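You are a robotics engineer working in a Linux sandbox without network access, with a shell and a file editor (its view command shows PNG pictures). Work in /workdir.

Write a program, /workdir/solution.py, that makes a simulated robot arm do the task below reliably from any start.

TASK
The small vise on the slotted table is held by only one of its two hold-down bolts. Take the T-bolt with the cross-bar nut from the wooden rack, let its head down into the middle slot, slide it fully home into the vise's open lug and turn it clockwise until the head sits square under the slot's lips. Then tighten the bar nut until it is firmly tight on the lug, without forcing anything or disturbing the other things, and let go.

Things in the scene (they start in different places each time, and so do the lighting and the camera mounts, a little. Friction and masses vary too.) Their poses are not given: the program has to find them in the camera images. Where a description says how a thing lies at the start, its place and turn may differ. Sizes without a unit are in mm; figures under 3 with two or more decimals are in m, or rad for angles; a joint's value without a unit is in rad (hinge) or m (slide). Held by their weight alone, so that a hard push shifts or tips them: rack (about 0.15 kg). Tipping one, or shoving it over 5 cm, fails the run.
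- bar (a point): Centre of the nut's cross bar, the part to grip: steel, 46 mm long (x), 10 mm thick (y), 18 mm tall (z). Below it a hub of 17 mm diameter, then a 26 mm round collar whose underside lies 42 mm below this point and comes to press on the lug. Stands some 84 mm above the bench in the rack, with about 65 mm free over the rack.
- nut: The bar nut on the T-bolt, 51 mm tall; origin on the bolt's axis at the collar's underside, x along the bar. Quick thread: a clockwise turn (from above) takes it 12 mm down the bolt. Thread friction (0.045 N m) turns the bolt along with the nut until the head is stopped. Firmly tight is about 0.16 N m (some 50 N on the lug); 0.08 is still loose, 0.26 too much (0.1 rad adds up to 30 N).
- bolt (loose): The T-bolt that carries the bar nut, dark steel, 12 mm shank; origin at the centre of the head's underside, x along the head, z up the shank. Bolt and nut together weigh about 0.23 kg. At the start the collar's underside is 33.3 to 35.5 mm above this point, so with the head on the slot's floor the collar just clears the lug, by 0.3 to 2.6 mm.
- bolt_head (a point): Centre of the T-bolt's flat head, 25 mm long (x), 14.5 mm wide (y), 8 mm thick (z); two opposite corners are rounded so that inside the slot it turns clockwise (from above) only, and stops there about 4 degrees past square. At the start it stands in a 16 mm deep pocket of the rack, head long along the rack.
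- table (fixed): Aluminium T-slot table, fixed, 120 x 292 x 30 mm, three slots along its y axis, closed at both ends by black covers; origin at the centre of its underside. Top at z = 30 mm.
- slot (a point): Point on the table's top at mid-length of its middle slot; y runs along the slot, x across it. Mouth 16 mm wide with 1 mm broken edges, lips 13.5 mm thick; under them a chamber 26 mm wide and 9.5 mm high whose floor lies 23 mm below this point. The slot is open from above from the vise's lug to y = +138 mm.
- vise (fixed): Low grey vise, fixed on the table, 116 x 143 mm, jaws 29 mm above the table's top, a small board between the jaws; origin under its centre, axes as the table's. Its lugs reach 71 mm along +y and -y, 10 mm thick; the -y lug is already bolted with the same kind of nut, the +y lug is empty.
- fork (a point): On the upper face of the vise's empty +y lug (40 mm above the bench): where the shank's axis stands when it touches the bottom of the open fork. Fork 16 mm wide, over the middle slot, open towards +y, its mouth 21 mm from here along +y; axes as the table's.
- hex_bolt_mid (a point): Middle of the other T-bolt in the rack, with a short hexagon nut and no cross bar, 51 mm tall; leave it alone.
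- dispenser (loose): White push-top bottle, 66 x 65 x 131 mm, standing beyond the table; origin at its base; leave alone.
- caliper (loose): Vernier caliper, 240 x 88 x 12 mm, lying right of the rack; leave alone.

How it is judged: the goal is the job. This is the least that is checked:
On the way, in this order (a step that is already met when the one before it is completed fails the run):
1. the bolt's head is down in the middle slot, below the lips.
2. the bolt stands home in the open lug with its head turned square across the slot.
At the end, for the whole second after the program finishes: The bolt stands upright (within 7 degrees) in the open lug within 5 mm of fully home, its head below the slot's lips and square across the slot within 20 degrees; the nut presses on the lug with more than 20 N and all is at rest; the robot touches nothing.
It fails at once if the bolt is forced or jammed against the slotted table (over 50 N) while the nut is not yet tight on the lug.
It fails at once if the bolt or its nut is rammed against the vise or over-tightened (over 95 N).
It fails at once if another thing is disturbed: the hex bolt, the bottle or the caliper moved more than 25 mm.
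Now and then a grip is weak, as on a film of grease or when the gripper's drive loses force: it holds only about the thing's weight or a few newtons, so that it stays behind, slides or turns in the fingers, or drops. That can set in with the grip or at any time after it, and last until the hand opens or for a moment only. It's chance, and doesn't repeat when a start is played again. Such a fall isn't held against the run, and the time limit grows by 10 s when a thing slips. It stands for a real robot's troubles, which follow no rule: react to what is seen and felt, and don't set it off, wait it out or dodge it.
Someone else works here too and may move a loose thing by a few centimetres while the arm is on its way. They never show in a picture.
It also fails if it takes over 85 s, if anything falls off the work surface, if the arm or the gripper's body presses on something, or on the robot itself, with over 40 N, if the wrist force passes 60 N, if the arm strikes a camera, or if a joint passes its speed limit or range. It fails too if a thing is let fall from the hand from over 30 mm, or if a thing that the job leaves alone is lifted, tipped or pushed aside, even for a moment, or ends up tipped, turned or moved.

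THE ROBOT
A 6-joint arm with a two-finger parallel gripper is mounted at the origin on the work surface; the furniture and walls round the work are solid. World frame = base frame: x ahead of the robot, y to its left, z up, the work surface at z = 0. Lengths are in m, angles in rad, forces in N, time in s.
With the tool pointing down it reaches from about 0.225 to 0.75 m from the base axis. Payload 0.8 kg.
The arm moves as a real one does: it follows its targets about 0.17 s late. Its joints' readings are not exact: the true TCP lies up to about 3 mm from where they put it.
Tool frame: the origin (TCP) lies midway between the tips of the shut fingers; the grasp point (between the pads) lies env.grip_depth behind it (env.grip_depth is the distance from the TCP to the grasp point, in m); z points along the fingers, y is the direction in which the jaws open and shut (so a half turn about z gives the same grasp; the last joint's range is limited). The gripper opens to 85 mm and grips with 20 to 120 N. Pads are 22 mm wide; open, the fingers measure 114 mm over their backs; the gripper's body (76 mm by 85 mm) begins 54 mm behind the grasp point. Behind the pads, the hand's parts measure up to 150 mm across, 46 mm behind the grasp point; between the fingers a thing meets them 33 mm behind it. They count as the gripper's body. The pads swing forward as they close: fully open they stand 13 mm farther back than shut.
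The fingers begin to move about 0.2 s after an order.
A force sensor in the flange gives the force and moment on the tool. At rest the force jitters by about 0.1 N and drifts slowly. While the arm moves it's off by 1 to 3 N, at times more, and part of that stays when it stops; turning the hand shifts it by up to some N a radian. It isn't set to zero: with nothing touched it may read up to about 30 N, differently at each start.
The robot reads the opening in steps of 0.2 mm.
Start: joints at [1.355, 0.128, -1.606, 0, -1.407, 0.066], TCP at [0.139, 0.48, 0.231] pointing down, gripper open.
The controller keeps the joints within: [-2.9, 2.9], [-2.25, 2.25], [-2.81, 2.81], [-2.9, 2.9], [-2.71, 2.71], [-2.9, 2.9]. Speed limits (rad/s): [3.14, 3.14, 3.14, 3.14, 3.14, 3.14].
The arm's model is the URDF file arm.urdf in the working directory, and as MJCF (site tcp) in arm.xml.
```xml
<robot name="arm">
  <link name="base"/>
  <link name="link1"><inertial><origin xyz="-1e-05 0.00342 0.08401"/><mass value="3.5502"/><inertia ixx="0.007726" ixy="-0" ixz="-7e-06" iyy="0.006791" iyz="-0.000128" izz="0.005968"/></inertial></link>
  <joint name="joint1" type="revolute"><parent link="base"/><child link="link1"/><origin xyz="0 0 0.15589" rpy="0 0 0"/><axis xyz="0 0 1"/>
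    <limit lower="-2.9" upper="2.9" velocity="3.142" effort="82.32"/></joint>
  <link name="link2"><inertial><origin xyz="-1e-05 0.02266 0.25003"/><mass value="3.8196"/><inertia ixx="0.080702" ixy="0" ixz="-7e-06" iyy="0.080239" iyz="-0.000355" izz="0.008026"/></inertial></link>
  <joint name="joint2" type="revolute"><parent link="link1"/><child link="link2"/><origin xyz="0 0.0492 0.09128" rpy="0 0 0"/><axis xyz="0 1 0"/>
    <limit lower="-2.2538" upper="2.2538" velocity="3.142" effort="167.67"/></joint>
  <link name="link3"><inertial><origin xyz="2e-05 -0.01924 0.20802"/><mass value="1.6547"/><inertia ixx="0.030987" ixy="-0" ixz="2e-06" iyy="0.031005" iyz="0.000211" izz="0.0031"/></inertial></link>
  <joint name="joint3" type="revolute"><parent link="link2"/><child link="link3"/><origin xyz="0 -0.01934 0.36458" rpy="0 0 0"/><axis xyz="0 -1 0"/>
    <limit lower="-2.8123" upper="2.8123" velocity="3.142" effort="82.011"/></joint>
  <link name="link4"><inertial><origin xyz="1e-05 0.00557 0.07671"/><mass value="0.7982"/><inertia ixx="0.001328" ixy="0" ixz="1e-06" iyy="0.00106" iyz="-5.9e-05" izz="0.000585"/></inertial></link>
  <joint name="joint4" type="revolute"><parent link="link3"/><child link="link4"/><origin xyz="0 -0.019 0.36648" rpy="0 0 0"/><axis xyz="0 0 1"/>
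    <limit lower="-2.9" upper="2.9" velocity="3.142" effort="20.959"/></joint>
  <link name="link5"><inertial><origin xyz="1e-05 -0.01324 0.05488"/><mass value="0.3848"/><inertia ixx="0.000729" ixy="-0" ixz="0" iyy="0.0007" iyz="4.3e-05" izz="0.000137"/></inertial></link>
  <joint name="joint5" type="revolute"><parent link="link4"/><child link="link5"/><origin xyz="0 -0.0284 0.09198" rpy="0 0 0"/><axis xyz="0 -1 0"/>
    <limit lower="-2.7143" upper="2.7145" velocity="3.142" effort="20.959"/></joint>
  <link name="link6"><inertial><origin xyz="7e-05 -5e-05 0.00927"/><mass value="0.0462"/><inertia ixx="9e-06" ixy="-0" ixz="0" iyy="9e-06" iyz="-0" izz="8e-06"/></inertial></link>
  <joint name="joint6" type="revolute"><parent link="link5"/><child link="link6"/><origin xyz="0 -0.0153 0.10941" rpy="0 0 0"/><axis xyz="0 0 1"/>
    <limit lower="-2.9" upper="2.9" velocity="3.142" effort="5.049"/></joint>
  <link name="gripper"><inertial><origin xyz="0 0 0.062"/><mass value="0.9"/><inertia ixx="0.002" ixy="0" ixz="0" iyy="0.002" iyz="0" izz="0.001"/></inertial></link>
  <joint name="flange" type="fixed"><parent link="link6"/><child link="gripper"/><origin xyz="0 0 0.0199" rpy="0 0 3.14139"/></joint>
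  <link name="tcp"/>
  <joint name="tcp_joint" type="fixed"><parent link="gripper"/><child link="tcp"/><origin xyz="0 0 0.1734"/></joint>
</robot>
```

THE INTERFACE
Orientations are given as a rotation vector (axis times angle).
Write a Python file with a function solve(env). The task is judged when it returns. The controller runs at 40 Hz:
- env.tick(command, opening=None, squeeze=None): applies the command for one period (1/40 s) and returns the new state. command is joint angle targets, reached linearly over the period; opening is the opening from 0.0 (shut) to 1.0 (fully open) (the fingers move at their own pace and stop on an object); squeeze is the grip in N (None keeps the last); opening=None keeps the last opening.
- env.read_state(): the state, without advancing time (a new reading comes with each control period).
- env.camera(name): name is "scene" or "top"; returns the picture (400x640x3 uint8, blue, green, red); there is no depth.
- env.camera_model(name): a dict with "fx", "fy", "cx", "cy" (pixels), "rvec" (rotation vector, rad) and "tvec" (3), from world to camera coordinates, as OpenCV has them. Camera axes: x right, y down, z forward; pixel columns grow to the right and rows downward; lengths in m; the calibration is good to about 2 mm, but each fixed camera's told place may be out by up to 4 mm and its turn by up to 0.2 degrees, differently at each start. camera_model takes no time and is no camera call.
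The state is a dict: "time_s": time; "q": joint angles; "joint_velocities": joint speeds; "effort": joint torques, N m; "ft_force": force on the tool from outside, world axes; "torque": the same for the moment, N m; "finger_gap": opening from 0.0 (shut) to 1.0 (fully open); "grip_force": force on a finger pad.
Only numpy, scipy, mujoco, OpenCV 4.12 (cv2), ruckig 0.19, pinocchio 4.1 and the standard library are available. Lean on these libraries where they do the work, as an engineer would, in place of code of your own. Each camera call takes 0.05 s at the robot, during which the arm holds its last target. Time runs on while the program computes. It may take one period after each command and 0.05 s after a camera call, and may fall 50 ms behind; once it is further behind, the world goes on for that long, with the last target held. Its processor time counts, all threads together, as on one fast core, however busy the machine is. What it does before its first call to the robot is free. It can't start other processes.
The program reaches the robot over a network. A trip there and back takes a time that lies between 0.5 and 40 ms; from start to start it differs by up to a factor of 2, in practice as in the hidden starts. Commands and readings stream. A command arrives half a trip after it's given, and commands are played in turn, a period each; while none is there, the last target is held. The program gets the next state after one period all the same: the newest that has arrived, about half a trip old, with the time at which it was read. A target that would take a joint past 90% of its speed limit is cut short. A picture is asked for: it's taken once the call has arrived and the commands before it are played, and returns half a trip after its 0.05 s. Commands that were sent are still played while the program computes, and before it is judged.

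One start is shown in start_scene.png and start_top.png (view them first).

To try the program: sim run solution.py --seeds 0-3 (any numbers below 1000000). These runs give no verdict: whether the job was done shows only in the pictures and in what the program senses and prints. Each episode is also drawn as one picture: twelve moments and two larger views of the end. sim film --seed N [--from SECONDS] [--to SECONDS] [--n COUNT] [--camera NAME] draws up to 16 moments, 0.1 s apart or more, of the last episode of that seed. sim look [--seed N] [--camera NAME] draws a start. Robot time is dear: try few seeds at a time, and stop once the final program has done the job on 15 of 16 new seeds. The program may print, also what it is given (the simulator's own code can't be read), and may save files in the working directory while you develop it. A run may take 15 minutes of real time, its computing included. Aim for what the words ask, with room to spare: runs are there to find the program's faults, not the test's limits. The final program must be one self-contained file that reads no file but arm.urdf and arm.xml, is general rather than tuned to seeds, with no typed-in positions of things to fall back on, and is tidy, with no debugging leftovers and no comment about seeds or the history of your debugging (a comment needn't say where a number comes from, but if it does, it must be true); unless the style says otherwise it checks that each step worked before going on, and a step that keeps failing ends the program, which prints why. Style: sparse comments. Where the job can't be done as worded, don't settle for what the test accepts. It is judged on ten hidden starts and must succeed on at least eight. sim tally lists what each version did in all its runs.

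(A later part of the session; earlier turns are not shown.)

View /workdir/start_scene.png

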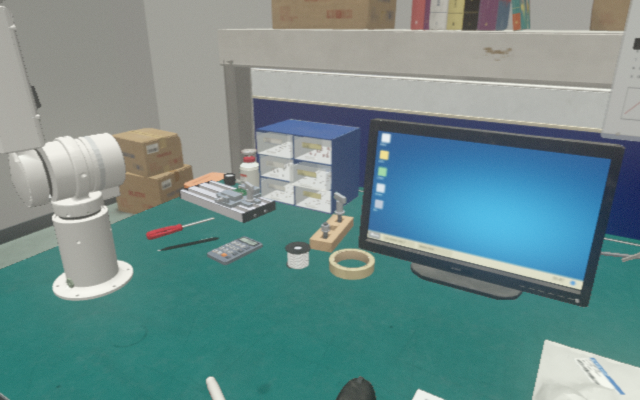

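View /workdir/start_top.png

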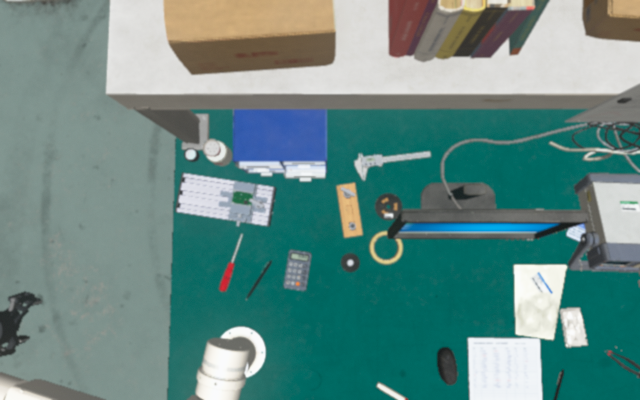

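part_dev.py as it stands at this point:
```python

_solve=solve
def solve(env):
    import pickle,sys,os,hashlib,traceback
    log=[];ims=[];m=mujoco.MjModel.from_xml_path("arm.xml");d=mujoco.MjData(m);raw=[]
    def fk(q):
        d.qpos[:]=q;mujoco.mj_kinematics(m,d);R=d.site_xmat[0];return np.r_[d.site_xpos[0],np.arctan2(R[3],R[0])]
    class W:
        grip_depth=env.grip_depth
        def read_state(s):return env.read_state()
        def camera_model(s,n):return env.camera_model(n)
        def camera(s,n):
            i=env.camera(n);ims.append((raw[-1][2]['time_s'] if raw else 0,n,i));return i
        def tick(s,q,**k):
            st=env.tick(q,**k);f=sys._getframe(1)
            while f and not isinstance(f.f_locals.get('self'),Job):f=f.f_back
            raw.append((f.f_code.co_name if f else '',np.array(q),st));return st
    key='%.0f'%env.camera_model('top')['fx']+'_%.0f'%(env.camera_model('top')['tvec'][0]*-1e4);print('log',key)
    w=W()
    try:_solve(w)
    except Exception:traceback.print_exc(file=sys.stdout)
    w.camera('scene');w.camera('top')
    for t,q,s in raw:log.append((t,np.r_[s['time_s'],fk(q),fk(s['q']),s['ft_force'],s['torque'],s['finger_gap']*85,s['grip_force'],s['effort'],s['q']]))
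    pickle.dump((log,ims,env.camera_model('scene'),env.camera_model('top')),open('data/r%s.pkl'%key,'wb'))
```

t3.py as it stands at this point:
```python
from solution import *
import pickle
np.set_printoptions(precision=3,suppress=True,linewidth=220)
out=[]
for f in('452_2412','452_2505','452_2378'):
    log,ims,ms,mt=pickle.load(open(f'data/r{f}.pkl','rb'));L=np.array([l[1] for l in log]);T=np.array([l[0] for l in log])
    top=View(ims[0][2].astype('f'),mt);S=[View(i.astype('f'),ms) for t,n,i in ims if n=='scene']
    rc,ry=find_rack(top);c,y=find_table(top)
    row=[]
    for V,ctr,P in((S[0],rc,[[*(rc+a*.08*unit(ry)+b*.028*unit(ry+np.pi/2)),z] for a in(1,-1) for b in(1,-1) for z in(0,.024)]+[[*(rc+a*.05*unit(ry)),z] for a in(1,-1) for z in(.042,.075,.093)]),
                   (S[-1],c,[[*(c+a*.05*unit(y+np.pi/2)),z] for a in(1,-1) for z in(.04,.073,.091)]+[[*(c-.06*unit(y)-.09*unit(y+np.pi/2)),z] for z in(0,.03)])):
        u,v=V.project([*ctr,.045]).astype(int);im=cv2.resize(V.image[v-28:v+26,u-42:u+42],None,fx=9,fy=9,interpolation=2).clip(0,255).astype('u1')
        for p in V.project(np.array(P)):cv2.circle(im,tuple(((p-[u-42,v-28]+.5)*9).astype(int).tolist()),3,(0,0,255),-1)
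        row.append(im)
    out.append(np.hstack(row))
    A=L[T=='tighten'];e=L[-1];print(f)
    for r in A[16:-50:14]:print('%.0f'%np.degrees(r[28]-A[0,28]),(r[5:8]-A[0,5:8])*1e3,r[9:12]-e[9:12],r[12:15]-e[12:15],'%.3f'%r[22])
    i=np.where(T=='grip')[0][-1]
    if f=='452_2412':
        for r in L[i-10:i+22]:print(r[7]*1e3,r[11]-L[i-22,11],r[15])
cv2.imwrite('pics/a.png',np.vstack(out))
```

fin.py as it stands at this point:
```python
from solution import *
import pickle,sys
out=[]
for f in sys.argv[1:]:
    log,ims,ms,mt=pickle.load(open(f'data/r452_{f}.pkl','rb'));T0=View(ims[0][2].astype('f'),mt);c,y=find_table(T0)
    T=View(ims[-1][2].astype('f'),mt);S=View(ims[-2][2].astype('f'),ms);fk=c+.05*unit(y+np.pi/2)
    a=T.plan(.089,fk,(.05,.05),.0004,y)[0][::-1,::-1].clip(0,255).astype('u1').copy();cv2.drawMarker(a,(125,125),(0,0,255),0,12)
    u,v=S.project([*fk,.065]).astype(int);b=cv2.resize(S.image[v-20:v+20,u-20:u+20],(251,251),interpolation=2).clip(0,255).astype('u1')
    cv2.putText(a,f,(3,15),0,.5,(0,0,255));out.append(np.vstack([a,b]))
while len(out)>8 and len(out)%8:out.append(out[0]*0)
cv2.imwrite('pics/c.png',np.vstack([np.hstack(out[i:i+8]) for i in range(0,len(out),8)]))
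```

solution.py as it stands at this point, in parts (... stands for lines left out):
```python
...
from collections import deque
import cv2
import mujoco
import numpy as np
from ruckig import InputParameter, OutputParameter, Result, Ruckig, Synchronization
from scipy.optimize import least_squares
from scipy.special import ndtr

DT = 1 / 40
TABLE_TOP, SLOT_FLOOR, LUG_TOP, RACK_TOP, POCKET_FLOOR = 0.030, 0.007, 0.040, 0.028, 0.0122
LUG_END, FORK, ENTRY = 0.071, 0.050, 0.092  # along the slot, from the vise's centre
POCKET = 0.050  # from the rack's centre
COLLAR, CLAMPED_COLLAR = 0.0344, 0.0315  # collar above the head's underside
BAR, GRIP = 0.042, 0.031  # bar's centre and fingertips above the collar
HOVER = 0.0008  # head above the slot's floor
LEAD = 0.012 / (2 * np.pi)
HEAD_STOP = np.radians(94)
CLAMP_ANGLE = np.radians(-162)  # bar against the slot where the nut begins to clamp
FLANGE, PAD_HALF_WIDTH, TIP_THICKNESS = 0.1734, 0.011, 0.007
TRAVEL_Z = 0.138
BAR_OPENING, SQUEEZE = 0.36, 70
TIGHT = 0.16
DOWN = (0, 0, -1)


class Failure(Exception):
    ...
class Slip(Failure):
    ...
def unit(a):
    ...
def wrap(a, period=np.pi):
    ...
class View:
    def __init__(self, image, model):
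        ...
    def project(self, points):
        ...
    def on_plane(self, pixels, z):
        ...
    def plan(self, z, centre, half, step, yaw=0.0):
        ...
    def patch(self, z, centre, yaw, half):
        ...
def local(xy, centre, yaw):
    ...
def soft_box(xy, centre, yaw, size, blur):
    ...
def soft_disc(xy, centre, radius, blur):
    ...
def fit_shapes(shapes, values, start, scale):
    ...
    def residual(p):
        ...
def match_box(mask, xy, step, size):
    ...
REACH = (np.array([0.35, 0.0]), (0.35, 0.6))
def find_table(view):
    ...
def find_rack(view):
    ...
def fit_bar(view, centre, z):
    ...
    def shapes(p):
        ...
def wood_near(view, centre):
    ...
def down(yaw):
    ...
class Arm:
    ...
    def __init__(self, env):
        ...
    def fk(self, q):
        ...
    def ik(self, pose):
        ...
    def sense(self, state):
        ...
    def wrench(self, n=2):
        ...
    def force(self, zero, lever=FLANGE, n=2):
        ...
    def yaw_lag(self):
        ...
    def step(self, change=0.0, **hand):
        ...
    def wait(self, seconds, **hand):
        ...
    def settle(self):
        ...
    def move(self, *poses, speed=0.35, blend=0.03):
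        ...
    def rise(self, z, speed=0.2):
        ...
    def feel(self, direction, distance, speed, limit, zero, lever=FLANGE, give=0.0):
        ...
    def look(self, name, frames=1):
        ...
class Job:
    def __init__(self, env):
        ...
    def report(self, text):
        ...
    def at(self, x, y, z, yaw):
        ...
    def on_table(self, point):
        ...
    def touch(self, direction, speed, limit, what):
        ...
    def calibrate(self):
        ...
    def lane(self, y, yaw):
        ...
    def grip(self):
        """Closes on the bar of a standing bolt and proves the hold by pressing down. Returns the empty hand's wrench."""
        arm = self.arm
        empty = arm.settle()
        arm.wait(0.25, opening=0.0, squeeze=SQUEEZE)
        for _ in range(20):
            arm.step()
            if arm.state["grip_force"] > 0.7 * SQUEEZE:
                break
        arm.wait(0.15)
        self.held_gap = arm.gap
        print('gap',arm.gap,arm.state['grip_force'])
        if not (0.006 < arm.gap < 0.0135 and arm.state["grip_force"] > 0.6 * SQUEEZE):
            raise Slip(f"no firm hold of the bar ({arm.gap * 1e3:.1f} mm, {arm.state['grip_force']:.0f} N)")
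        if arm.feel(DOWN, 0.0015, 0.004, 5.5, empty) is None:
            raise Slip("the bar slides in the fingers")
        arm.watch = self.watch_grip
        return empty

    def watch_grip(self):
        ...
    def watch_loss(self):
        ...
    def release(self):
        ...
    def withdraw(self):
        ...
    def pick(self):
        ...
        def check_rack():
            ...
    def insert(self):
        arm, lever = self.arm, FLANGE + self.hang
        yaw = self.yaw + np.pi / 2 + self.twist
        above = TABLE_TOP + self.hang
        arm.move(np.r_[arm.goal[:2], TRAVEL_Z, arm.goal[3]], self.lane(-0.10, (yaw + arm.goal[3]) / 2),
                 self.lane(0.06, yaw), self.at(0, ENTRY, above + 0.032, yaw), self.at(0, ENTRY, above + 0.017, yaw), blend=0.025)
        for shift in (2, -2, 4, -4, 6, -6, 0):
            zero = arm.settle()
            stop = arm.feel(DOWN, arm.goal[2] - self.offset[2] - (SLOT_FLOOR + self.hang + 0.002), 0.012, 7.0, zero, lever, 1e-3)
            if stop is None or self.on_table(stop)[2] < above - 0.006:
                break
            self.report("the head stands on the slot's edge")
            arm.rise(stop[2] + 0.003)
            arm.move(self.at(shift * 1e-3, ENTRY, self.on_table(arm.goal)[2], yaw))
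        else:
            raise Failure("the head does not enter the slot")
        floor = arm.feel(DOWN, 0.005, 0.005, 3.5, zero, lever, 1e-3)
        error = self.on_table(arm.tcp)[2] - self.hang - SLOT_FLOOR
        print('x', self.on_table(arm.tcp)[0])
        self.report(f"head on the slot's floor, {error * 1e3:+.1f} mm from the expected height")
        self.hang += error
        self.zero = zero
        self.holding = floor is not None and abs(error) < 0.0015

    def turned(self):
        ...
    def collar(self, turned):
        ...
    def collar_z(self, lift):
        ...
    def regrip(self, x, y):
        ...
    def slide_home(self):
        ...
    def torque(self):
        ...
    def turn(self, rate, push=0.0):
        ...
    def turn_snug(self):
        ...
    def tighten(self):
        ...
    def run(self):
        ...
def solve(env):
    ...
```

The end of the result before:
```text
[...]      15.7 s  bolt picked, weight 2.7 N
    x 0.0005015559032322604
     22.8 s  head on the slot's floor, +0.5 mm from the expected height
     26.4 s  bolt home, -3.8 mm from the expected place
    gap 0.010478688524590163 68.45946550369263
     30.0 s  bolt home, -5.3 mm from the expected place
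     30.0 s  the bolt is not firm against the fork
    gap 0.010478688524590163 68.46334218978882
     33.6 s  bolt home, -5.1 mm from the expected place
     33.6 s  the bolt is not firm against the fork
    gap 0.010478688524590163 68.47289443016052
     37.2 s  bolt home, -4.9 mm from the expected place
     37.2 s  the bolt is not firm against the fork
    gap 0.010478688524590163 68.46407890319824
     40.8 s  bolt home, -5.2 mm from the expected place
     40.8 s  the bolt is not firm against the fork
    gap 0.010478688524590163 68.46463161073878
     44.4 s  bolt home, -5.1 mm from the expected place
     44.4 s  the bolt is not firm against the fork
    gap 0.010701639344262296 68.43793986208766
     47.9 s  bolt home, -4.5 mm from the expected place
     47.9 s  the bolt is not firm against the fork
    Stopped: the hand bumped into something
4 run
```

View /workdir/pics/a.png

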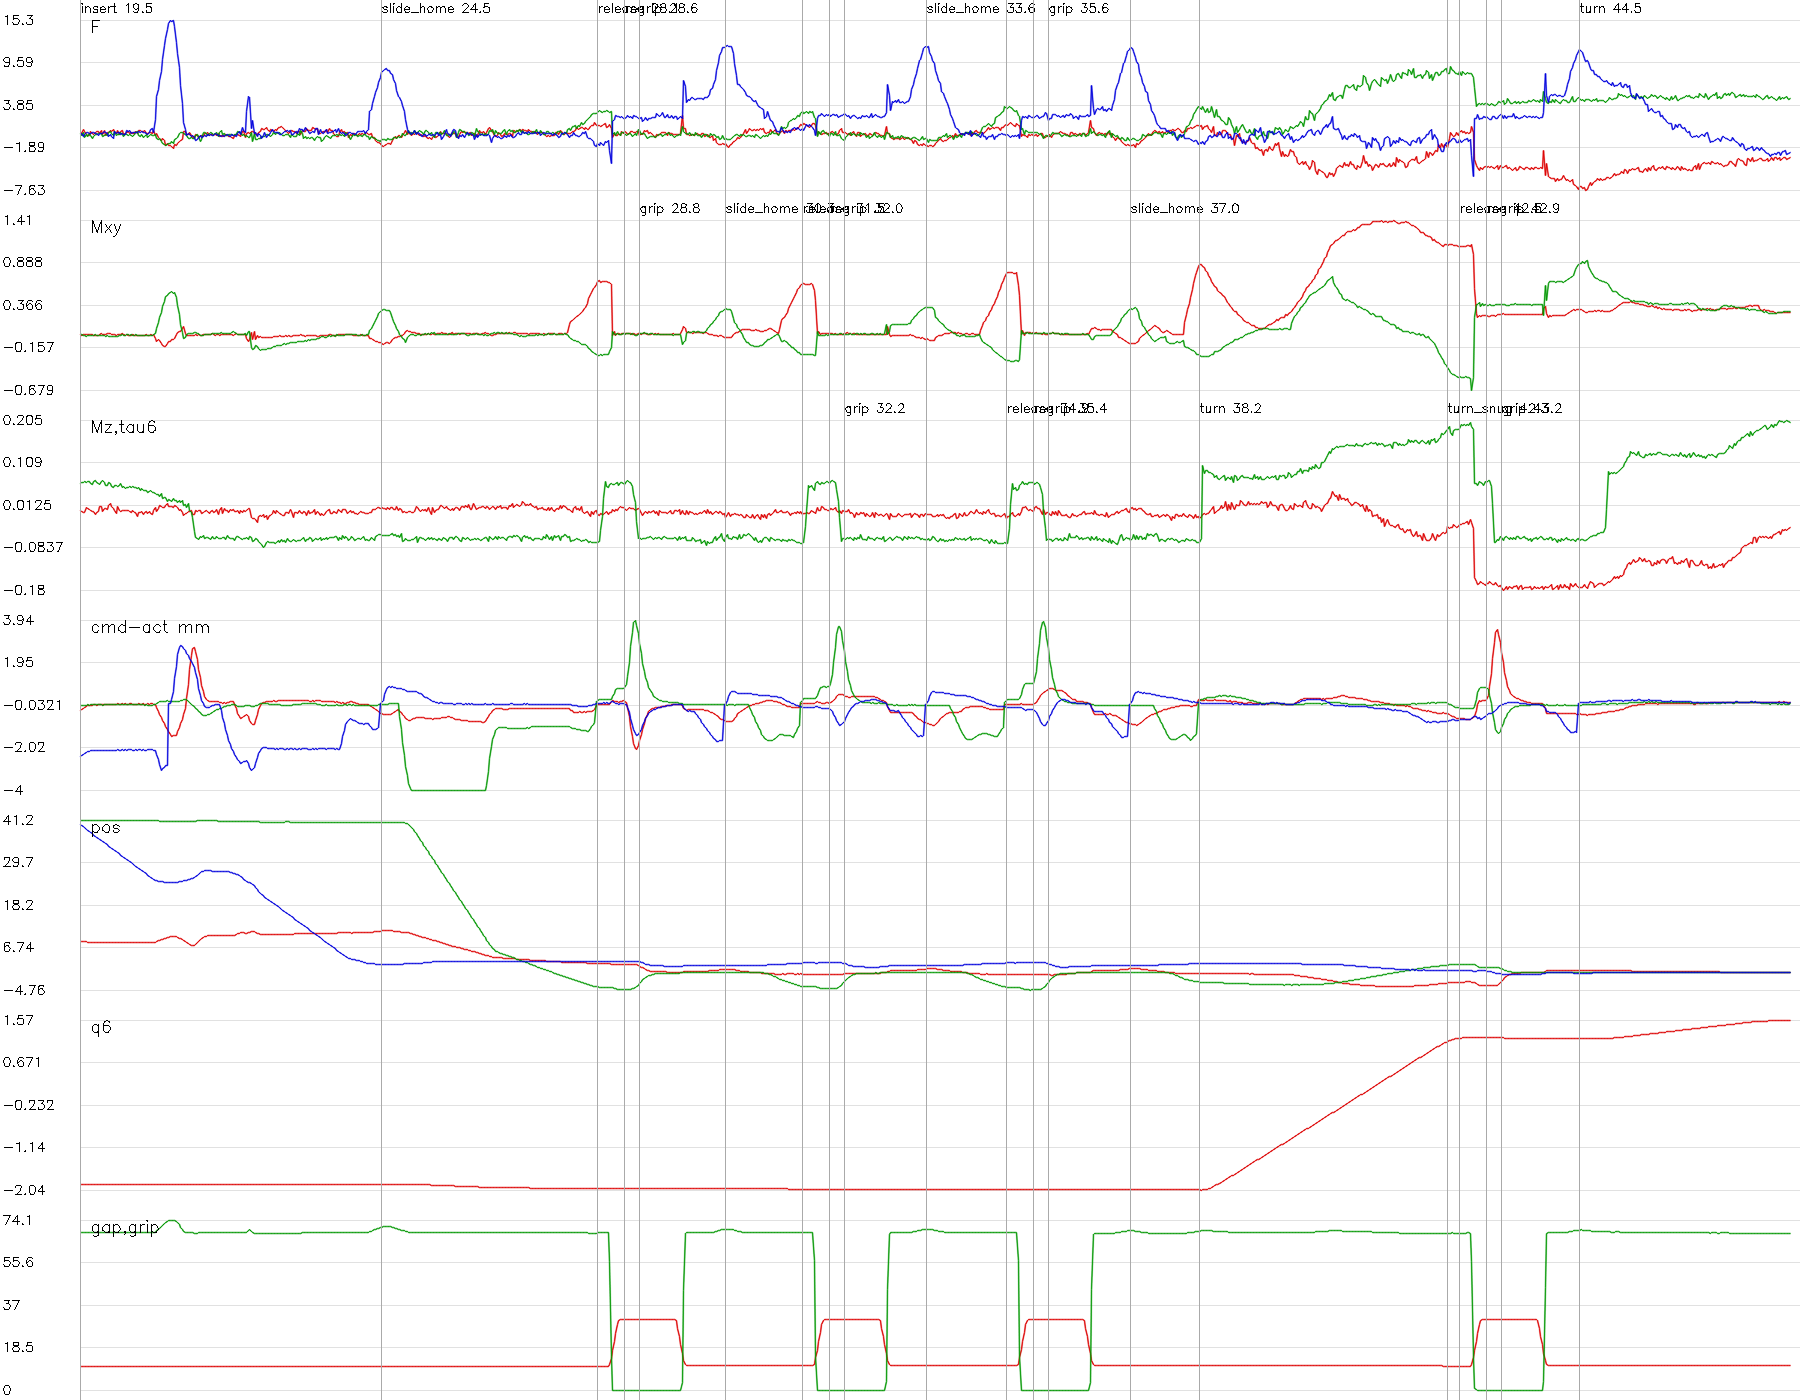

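```bash
cd /workdir; cat > e2_.py <<'E'

def solve(env):
    global GRIP,SQUEEZE
    j=Job(env);arm=j.arm;j.calibrate();j.pick();j.insert();j.fingers=j.hang-j.collar(0);j.slide_home()
    for GRIP,SQUEEZE in((.033,40),(.033,70),(.0345,25),(.0345,40),(.0345,55),(.0345,70),(.037,40),(.037,70)):
        try:
            j.regrip(0,FORK);arm.watch=None
            arm.rise(j.collar_z(HOVER)+GRIP+j.offset[2]);arm.wait(.3);z=j.zero;o=[]
            for i in range(70):
                arm.step(np.r_[-j.along*.005*DT,0,0]);f=arm.force(z,.215)[:2]@j.along
                if i%6==5:o.append('%.1f:%.1f'%((j.on_table(arm.tcp)[1]-FORK)*1e3,f))
                if f>4:break
            print(GRIP,SQUEEZE,'%.1f %.0f'%(arm.gap*1e3,arm.state['grip_force']),*o)
            arm.move(j.at(0,FORK,j.on_table(arm.goal)[2],arm.goal[3]))
        except Slip as s:print(GRIP,SQUEEZE,s)
    j.release()
E
cat solution.py e2_.py > e2.py; sim run e2.py --seeds 23 | grep -v gap
```

```text
seed 23: ran (52.02 s, 0.2 s of it while the program computed)
  peaks (forces smoothed over 0.04 s; joint_speed as a share of its limit): {'wrist_N': 12.14, 'joint_speed': 0.39}
  printed:
      9.8 s  camera tied to the arm, offset [-3.2  2.4 -1.1] mm
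    bar [ 0.47985832 -0.35361801] twist 14.0 misfit 0.15
     15.7 s  bolt picked, weight 2.7 N
    x 0.0005016906271260898
     22.8 s  head on the slot's floor, +0.5 mm from the expected height
     26.4 s  bolt home, -3.8 mm from the expected place
    0.033 40 8.9 52 0.2:-0.1 0.1:0.4 -0.6:1.2 -1.6:1.4 -2.6:1.4 -3.3:3.2
    0.033 70 8.0 116 0.2:0.2 0.0:0.5 -0.8:0.9 -1.5:2.6
    0.0345 25 the bar slides in the fingers
    0.0345 40 the bar slides in the fingers
    0.0345 55 8.5 58 -0.0:1.4 -0.1:2.0 -0.4:4.1
    0.0345 70 8.0 70 0.0:0.1 -0.1:0.1 -0.6:1.7
    0.037 40 8.7 41 -0.0:-0.0 -0.1:-0.0 -0.6:1.4 -1.0:4.0
    0.037 70 7.8 70 0.0:0.1 -0.0:0.2 -0.6:1.6 -1.0:4.3
seed 23 drawn, picture: /workdir/pics/film_39_23.png
1 run
```

```bash
cd /workdir; sed -i 's/0.042, 0.031 /0.042, 0.0365 /; s/TRAVEL_Z = 0.138/TRAVEL_Z = 0.143/; s/0.028, 0.0122/0.028, 0.012/' part_head.py; sed -i 's/0.006 < arm.gap < 0.0135/0.006 < arm.gap < 0.011/; s/arm.feel(DOWN, 0.0015, 0.004, 5.5/arm.feel(DOWN, 0.002, 0.005, 5.5/; s/above + 0.032/above + 0.030/; s/above + 0.017/above + 0.015/' part_job.py
python - <<'E'
s=open('part_dev.py').read()
s=s.replace("            st=env.tick(q,**k);f=sys._getframe(1)\n            while f and not isinstance(f.f_locals.get('self'),Job):f=f.f_back\n","""            f=sys._getframe(1)
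            while f and not isinstance(f.f_locals.get('self'),Job):f=f.f_back
            n=f.f_code.co_name if f else '';cnt[n]=cnt.get(n,0)+1
            if INJECT and not inj and n==INJECT[0] and cnt[n]==when:inj.append(len(raw));print('INJECTED',when)
            if inj and len(raw)-inj[0]<7:k=dict(opening=.17) if len(raw)-inj[0]<6 else dict(opening=0.)
            st=env.tick(q,**k)
""").replace("    class W:","    cnt={};inj=[];when=INJECT and np.random.default_rng(int(env.camera_model('top')['tvec'][0]*-1e6)).integers(*INJECT[1:])\n    class W:")
open('part_dev.py','w').write(s)
E
cat > mk.sh <<'E'
cat part_head.py part_vis.py part_job.py > solution.py; (cat solution.py; echo "INJECT=${1:-None}"; cat part_dev.py) > dev.py
E
sh mk.sh "('insert',15,115)"; sim run dev.py --seeds 24-29 | grep -v -e drawn -e peaks -e printed > o.txt; cat o.txt
cat > drop.py <<'E'
from solution import *
import pickle,sys
out=[]
for f in sys.argv[1:]:
    log,ims,ms,mt=pickle.load(open(f'data/r{f}.pkl','rb'))
    T=View(ims[-1][2].astype('f'),mt);S=View(ims[-2][2].astype('f'),ms)
    a=T.plan(.01,np.array([.38,-.1]),(.18,.3),.001)[0][::-1,::-1].clip(0,255).astype('u1').copy()
    b=cv2.resize(S.image[160:280,170:370],(601,361),interpolation=2).clip(0,255).astype('u1')
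    cv2.putText(a,f,(3,15),0,.5,(0,0,255));out.append(np.vstack([a,b]))
while len(out)%3:out.append(out[0]*0)
cv2.imwrite('pics/c.png',np.vstack([np.hstack(out[i:i+3]) for i in range(0,len(out),3)]))
E
python drop.py $(grep -o '452_[0-9]*' o.txt)
```

View /workdir/pics/c.png

```text
seed 24: ran (24.65 s, 0.23 s of it while the program computed)
    log 452_2390
     10.7 s  camera tied to the arm, offset [ 0.7 -4.9 -1.1] mm
    bar [ 0.47633365 -0.28248548] twist 30.4 misfit 0.16
    gap 0.008026229508196722 70.75118780136108
     17.0 s  bolt picked, weight 3.2 N
    INJECTED 76
     19.4 s  the bolt fell from the hand
seed 25: ran (22.52 s, 0.19 s of it while the program computed)
    log 452_2776
     10.6 s  camera tied to the arm, offset [ 2.5 -0.6 -1.1] mm
    bar [ 0.38508914 -0.28764254] twist 48.3 misfit 0.20
    gap 0.008026229508196722 70.55207133293152
     16.8 s  bolt picked, weight 2.9 N
    INJECTED 26
     17.9 s  the bolt fell from the hand
seed 26: ran (24.33 s, 0.19 s of it while the program computed)
    log 452_2512
     11.1 s  camera tied to the arm, offset [ 1.1 -5.2 -1.1] mm
    bar [ 0.36443485 -0.32790821] twist -2.4 misfit 0.19
    gap 0.008026229508196722 70.93857765197754
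     16.6 s  bolt picked, weight 2.8 N
    INJECTED 86
     19.2 s  the bolt fell from the hand
seed 27: ran (23.76 s, 0.19 s of it while the program computed)
    log 452_2799
      9.9 s  camera tied to the arm, offset [-3.  -0.5 -1.1] mm
    bar [ 0.46029777 -0.22970624] twist -2.8 misfit 0.16
    gap 0.008026229508196722 71.0021424293518
     15.6 s  bolt picked, weight 2.9 N
    INJECTED 106
     18.7 s  the bolt fell from the hand
seed 28: ran (34.94 s, 0.81 s of it while the program computed)
    log 452_2595
     10.6 s  camera tied to the arm, offset [-0.8 -5.  -1.1] mm
    bar [ 0.47039525 -0.22537481] twist 34.7 misfit 0.16
     15.0 s  the fingers met the bar
    bar [ 0.47040097 -0.22536438] twist 34.8 misfit 0.16
     20.4 s  the fingers met the bar
    bar [ 0.47039096 -0.22537356] twist 34.8 misfit 0.16
     25.8 s  the fingers met the bar
    bar [ 0.47039233 -0.22536482] twist 34.8 misfit 0.16
     31.2 s  the fingers met the bar
    Stopped: the bolt could not be brought to the slot
seed 29: ran (24.62 s, 0.24 s of it while the program computed)
    log 452_2505
     10.7 s  camera tied to the arm, offset [ 1.1 -3.7 -1.1] mm
    bar [ 0.36747639 -0.24732449] twist 35.7 misfit 0.16
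    gap 0.008026229508196722 70.60668468475342
     16.8 s  bolt picked, weight 2.8 N
    INJECTED 81
     19.2 s  the bolt fell from the hand
6 run
```

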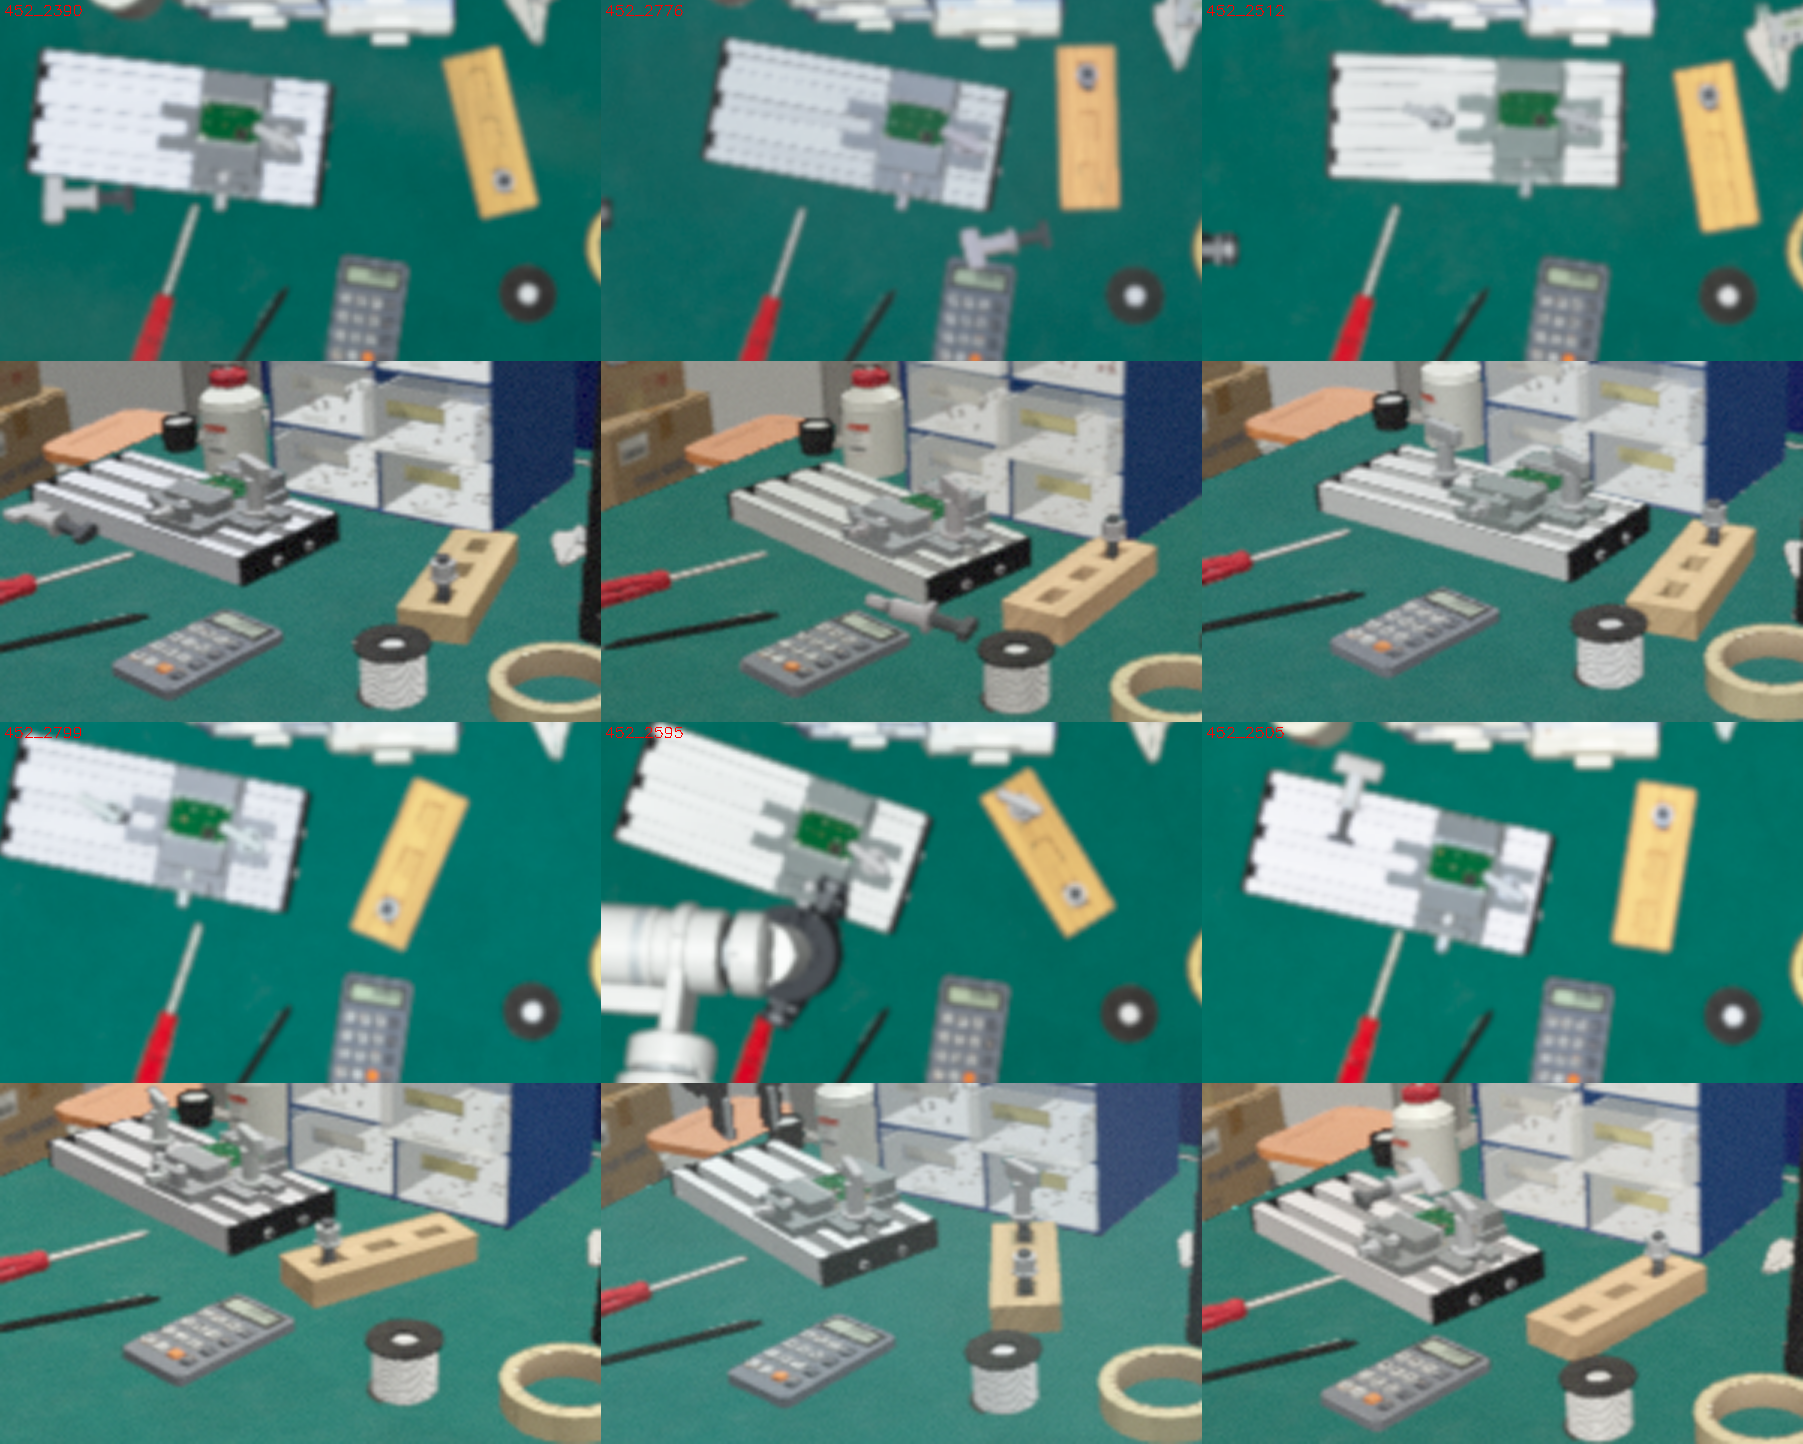

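```bash
cd /workdir; python - <<'E'
from solution import *
import pickle
np.set_printoptions(precision=3,suppress=True,linewidth=220)
log,ims,ms,mt=pickle.load(open('data/r452_2595.pkl','rb'));L=np.array([l[1] for l in log])
k=np.where((L[:,0]>13.6)&(L[:,0]<15.6))[0]
for r in L[k[::3]]:print(r[0],r[5:9],r[9:15]-L[k[8],9:15],r[15])
# triangulate drawer corners
log,ims,ms,mt=pickle.load(open('data/r452_2595.pkl','rb'))
T=View(ims[0][2].astype('f'),mt);S=View([i for t,n,i in ims if n=='scene'][1].astype('f'),ms)
a=T.plan(.115,np.array([.51,-.2]),(.08,.1),.00025)[0][::-1,::-1].clip(0,255).astype('u1').copy()
p=np.array([.470,-.2254]);yaw=L[k[-1],8]
for s in(1,-1):
  for t in(1,-1):
    q=p+s*.065*unit(yaw+np.pi/2)+t*.018*unit(yaw);cv2.circle(a,(int((-.1-q[1])/.00025),int((.59-q[0])/.00025)),5,(0,0,255),-1)
u,v=S.project([*p,.13]).astype(int);b=cv2.resize(S.image[v-50:v+50,u-60:u+60],(770,641),interpolation=2).clip(0,255).astype('u1')
cv2.imwrite('pics/a.png',np.hstack([a,b]))
E
sim film --seed 28 --from 14.4 --to 15.2 --n 2 --camera top
```

View /workdir/pics/a.png

```text
13.6083 [ 0.462 -0.216  0.133  1.162] [ 0.672  0.425 -1.1   -0.051 -0.053 -0.007] 30.544262295081964
13.6833 [ 0.467 -0.221  0.129  1.162] [-0.732  0.528 -0.073 -0.034 -0.026  0.007] 30.544262295081964
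13.7583 [ 0.469 -0.223  0.123  1.162] [-0.722  0.705 -1.046 -0.002  0.013 -0.003] 30.544262295081964
13.8333 [ 0.47  -0.224  0.117  1.162] [-0.479 -0.207 -1.159  0.001  0.016 -0.009] 30.544262295081964
13.9083 [ 0.47  -0.224  0.112  1.162] [-0.521  0.657 -1.675  0.011  0.015  0.003] 30.544262295081964
14.05 [ 0.47  -0.225  0.109  1.162] [-0.213  0.646 -1.006  0.002  0.017  0.004] 30.544262295081964
14.125 [ 0.471 -0.225  0.109  1.162] [-0.35   1.209 -1.048  0.008  0.022  0.002] 30.544262295081964
14.2 [ 0.471 -0.225  0.108  1.162] [ 0.513  1.218 -1.246  0.01   0.024 -0.004] 30.544262295081964
14.275 [ 0.471 -0.225  0.106  1.161] [ 0.166  1.302 -0.605  0.011  0.027 -0.002] 30.544262295081964
14.35 [ 0.471 -0.225  0.104  1.161] [ 0.228  1.019 -1.269  0.013  0.02  -0.002] 30.544262295081964
14.425 [ 0.47  -0.225  0.102  1.161] [-0.564  0.435 -0.825  0.01   0.012  0.004] 30.544262295081964
14.5 [ 0.47  -0.225  0.099  1.161] [-0.348 -0.204 -1.293  0.014  0.023 -0.008] 30.544262295081964
14.575 [ 0.47  -0.225  0.097  1.161] [-0.465  0.604 -1.75   0.017  0.018 -0.012] 30.544262295081964
14.65 [ 0.47  -0.225  0.095  1.161] [-0.542  0.87  -0.884  0.011  0.009 -0.002] 30.544262295081964
14.725 [ 0.47  -0.226  0.093  1.162] [-4.666  0.372  0.719 -0.022  0.446 -0.035] 30.544262295081964
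14.8 [ 0.469 -0.226  0.091  1.161] [-6.489 -0.066  2.036 -0.093  0.734 -0.082] 30.544262295081964
14.875 [ 0.469 -0.226  0.089  1.161] [-8.109  0.364  3.629 -0.062  0.839 -0.075] 30.544262295081964
14.95 [ 0.468 -0.226  0.088  1.16 ] [-9.953  0.109  4.888 -0.106  1.074 -0.102] 30.544262295081964
15.025 [ 0.468 -0.226  0.087  1.16 ] [-11.591  -0.602   4.812  -0.175   1.267  -0.153] 30.544262295081964
15.1 [ 0.467 -0.226  0.086  1.16 ] [-10.169  -0.947   3.653  -0.232   1.229  -0.163] 30.544262295081964
15.175 [ 0.467 -0.226  0.085  1.159] [-9.406  1.072  1.299  0.05   1.2   -0.067] 30.544262295081964
15.25 [ 0.467 -0.226  0.085  1.16 ] [-9.387  2.057  1.143  0.136  1.214 -0.042] 30.544262295081964
15.325 [ 0.467 -0.226  0.085  1.16 ] [-9.085  1.806  0.772  0.12   1.182 -0.037] 30.544262295081964
15.4 [ 0.467 -0.226  0.085  1.159] [-8.672  1.932  0.812  0.122  1.167 -0.034] 30.544262295081964
15.475 [ 0.467 -0.226  0.085  1.159] [-8.788  1.932  0.976  0.129  1.164 -0.039] 30.544262295081964
15.55 [ 0.467 -0.226  0.085  1.159] [-9.139  1.892  0.965  0.13   1.163 -0.033] 30.544262295081964
picture: /workdir/pics/part_0_28.png
```

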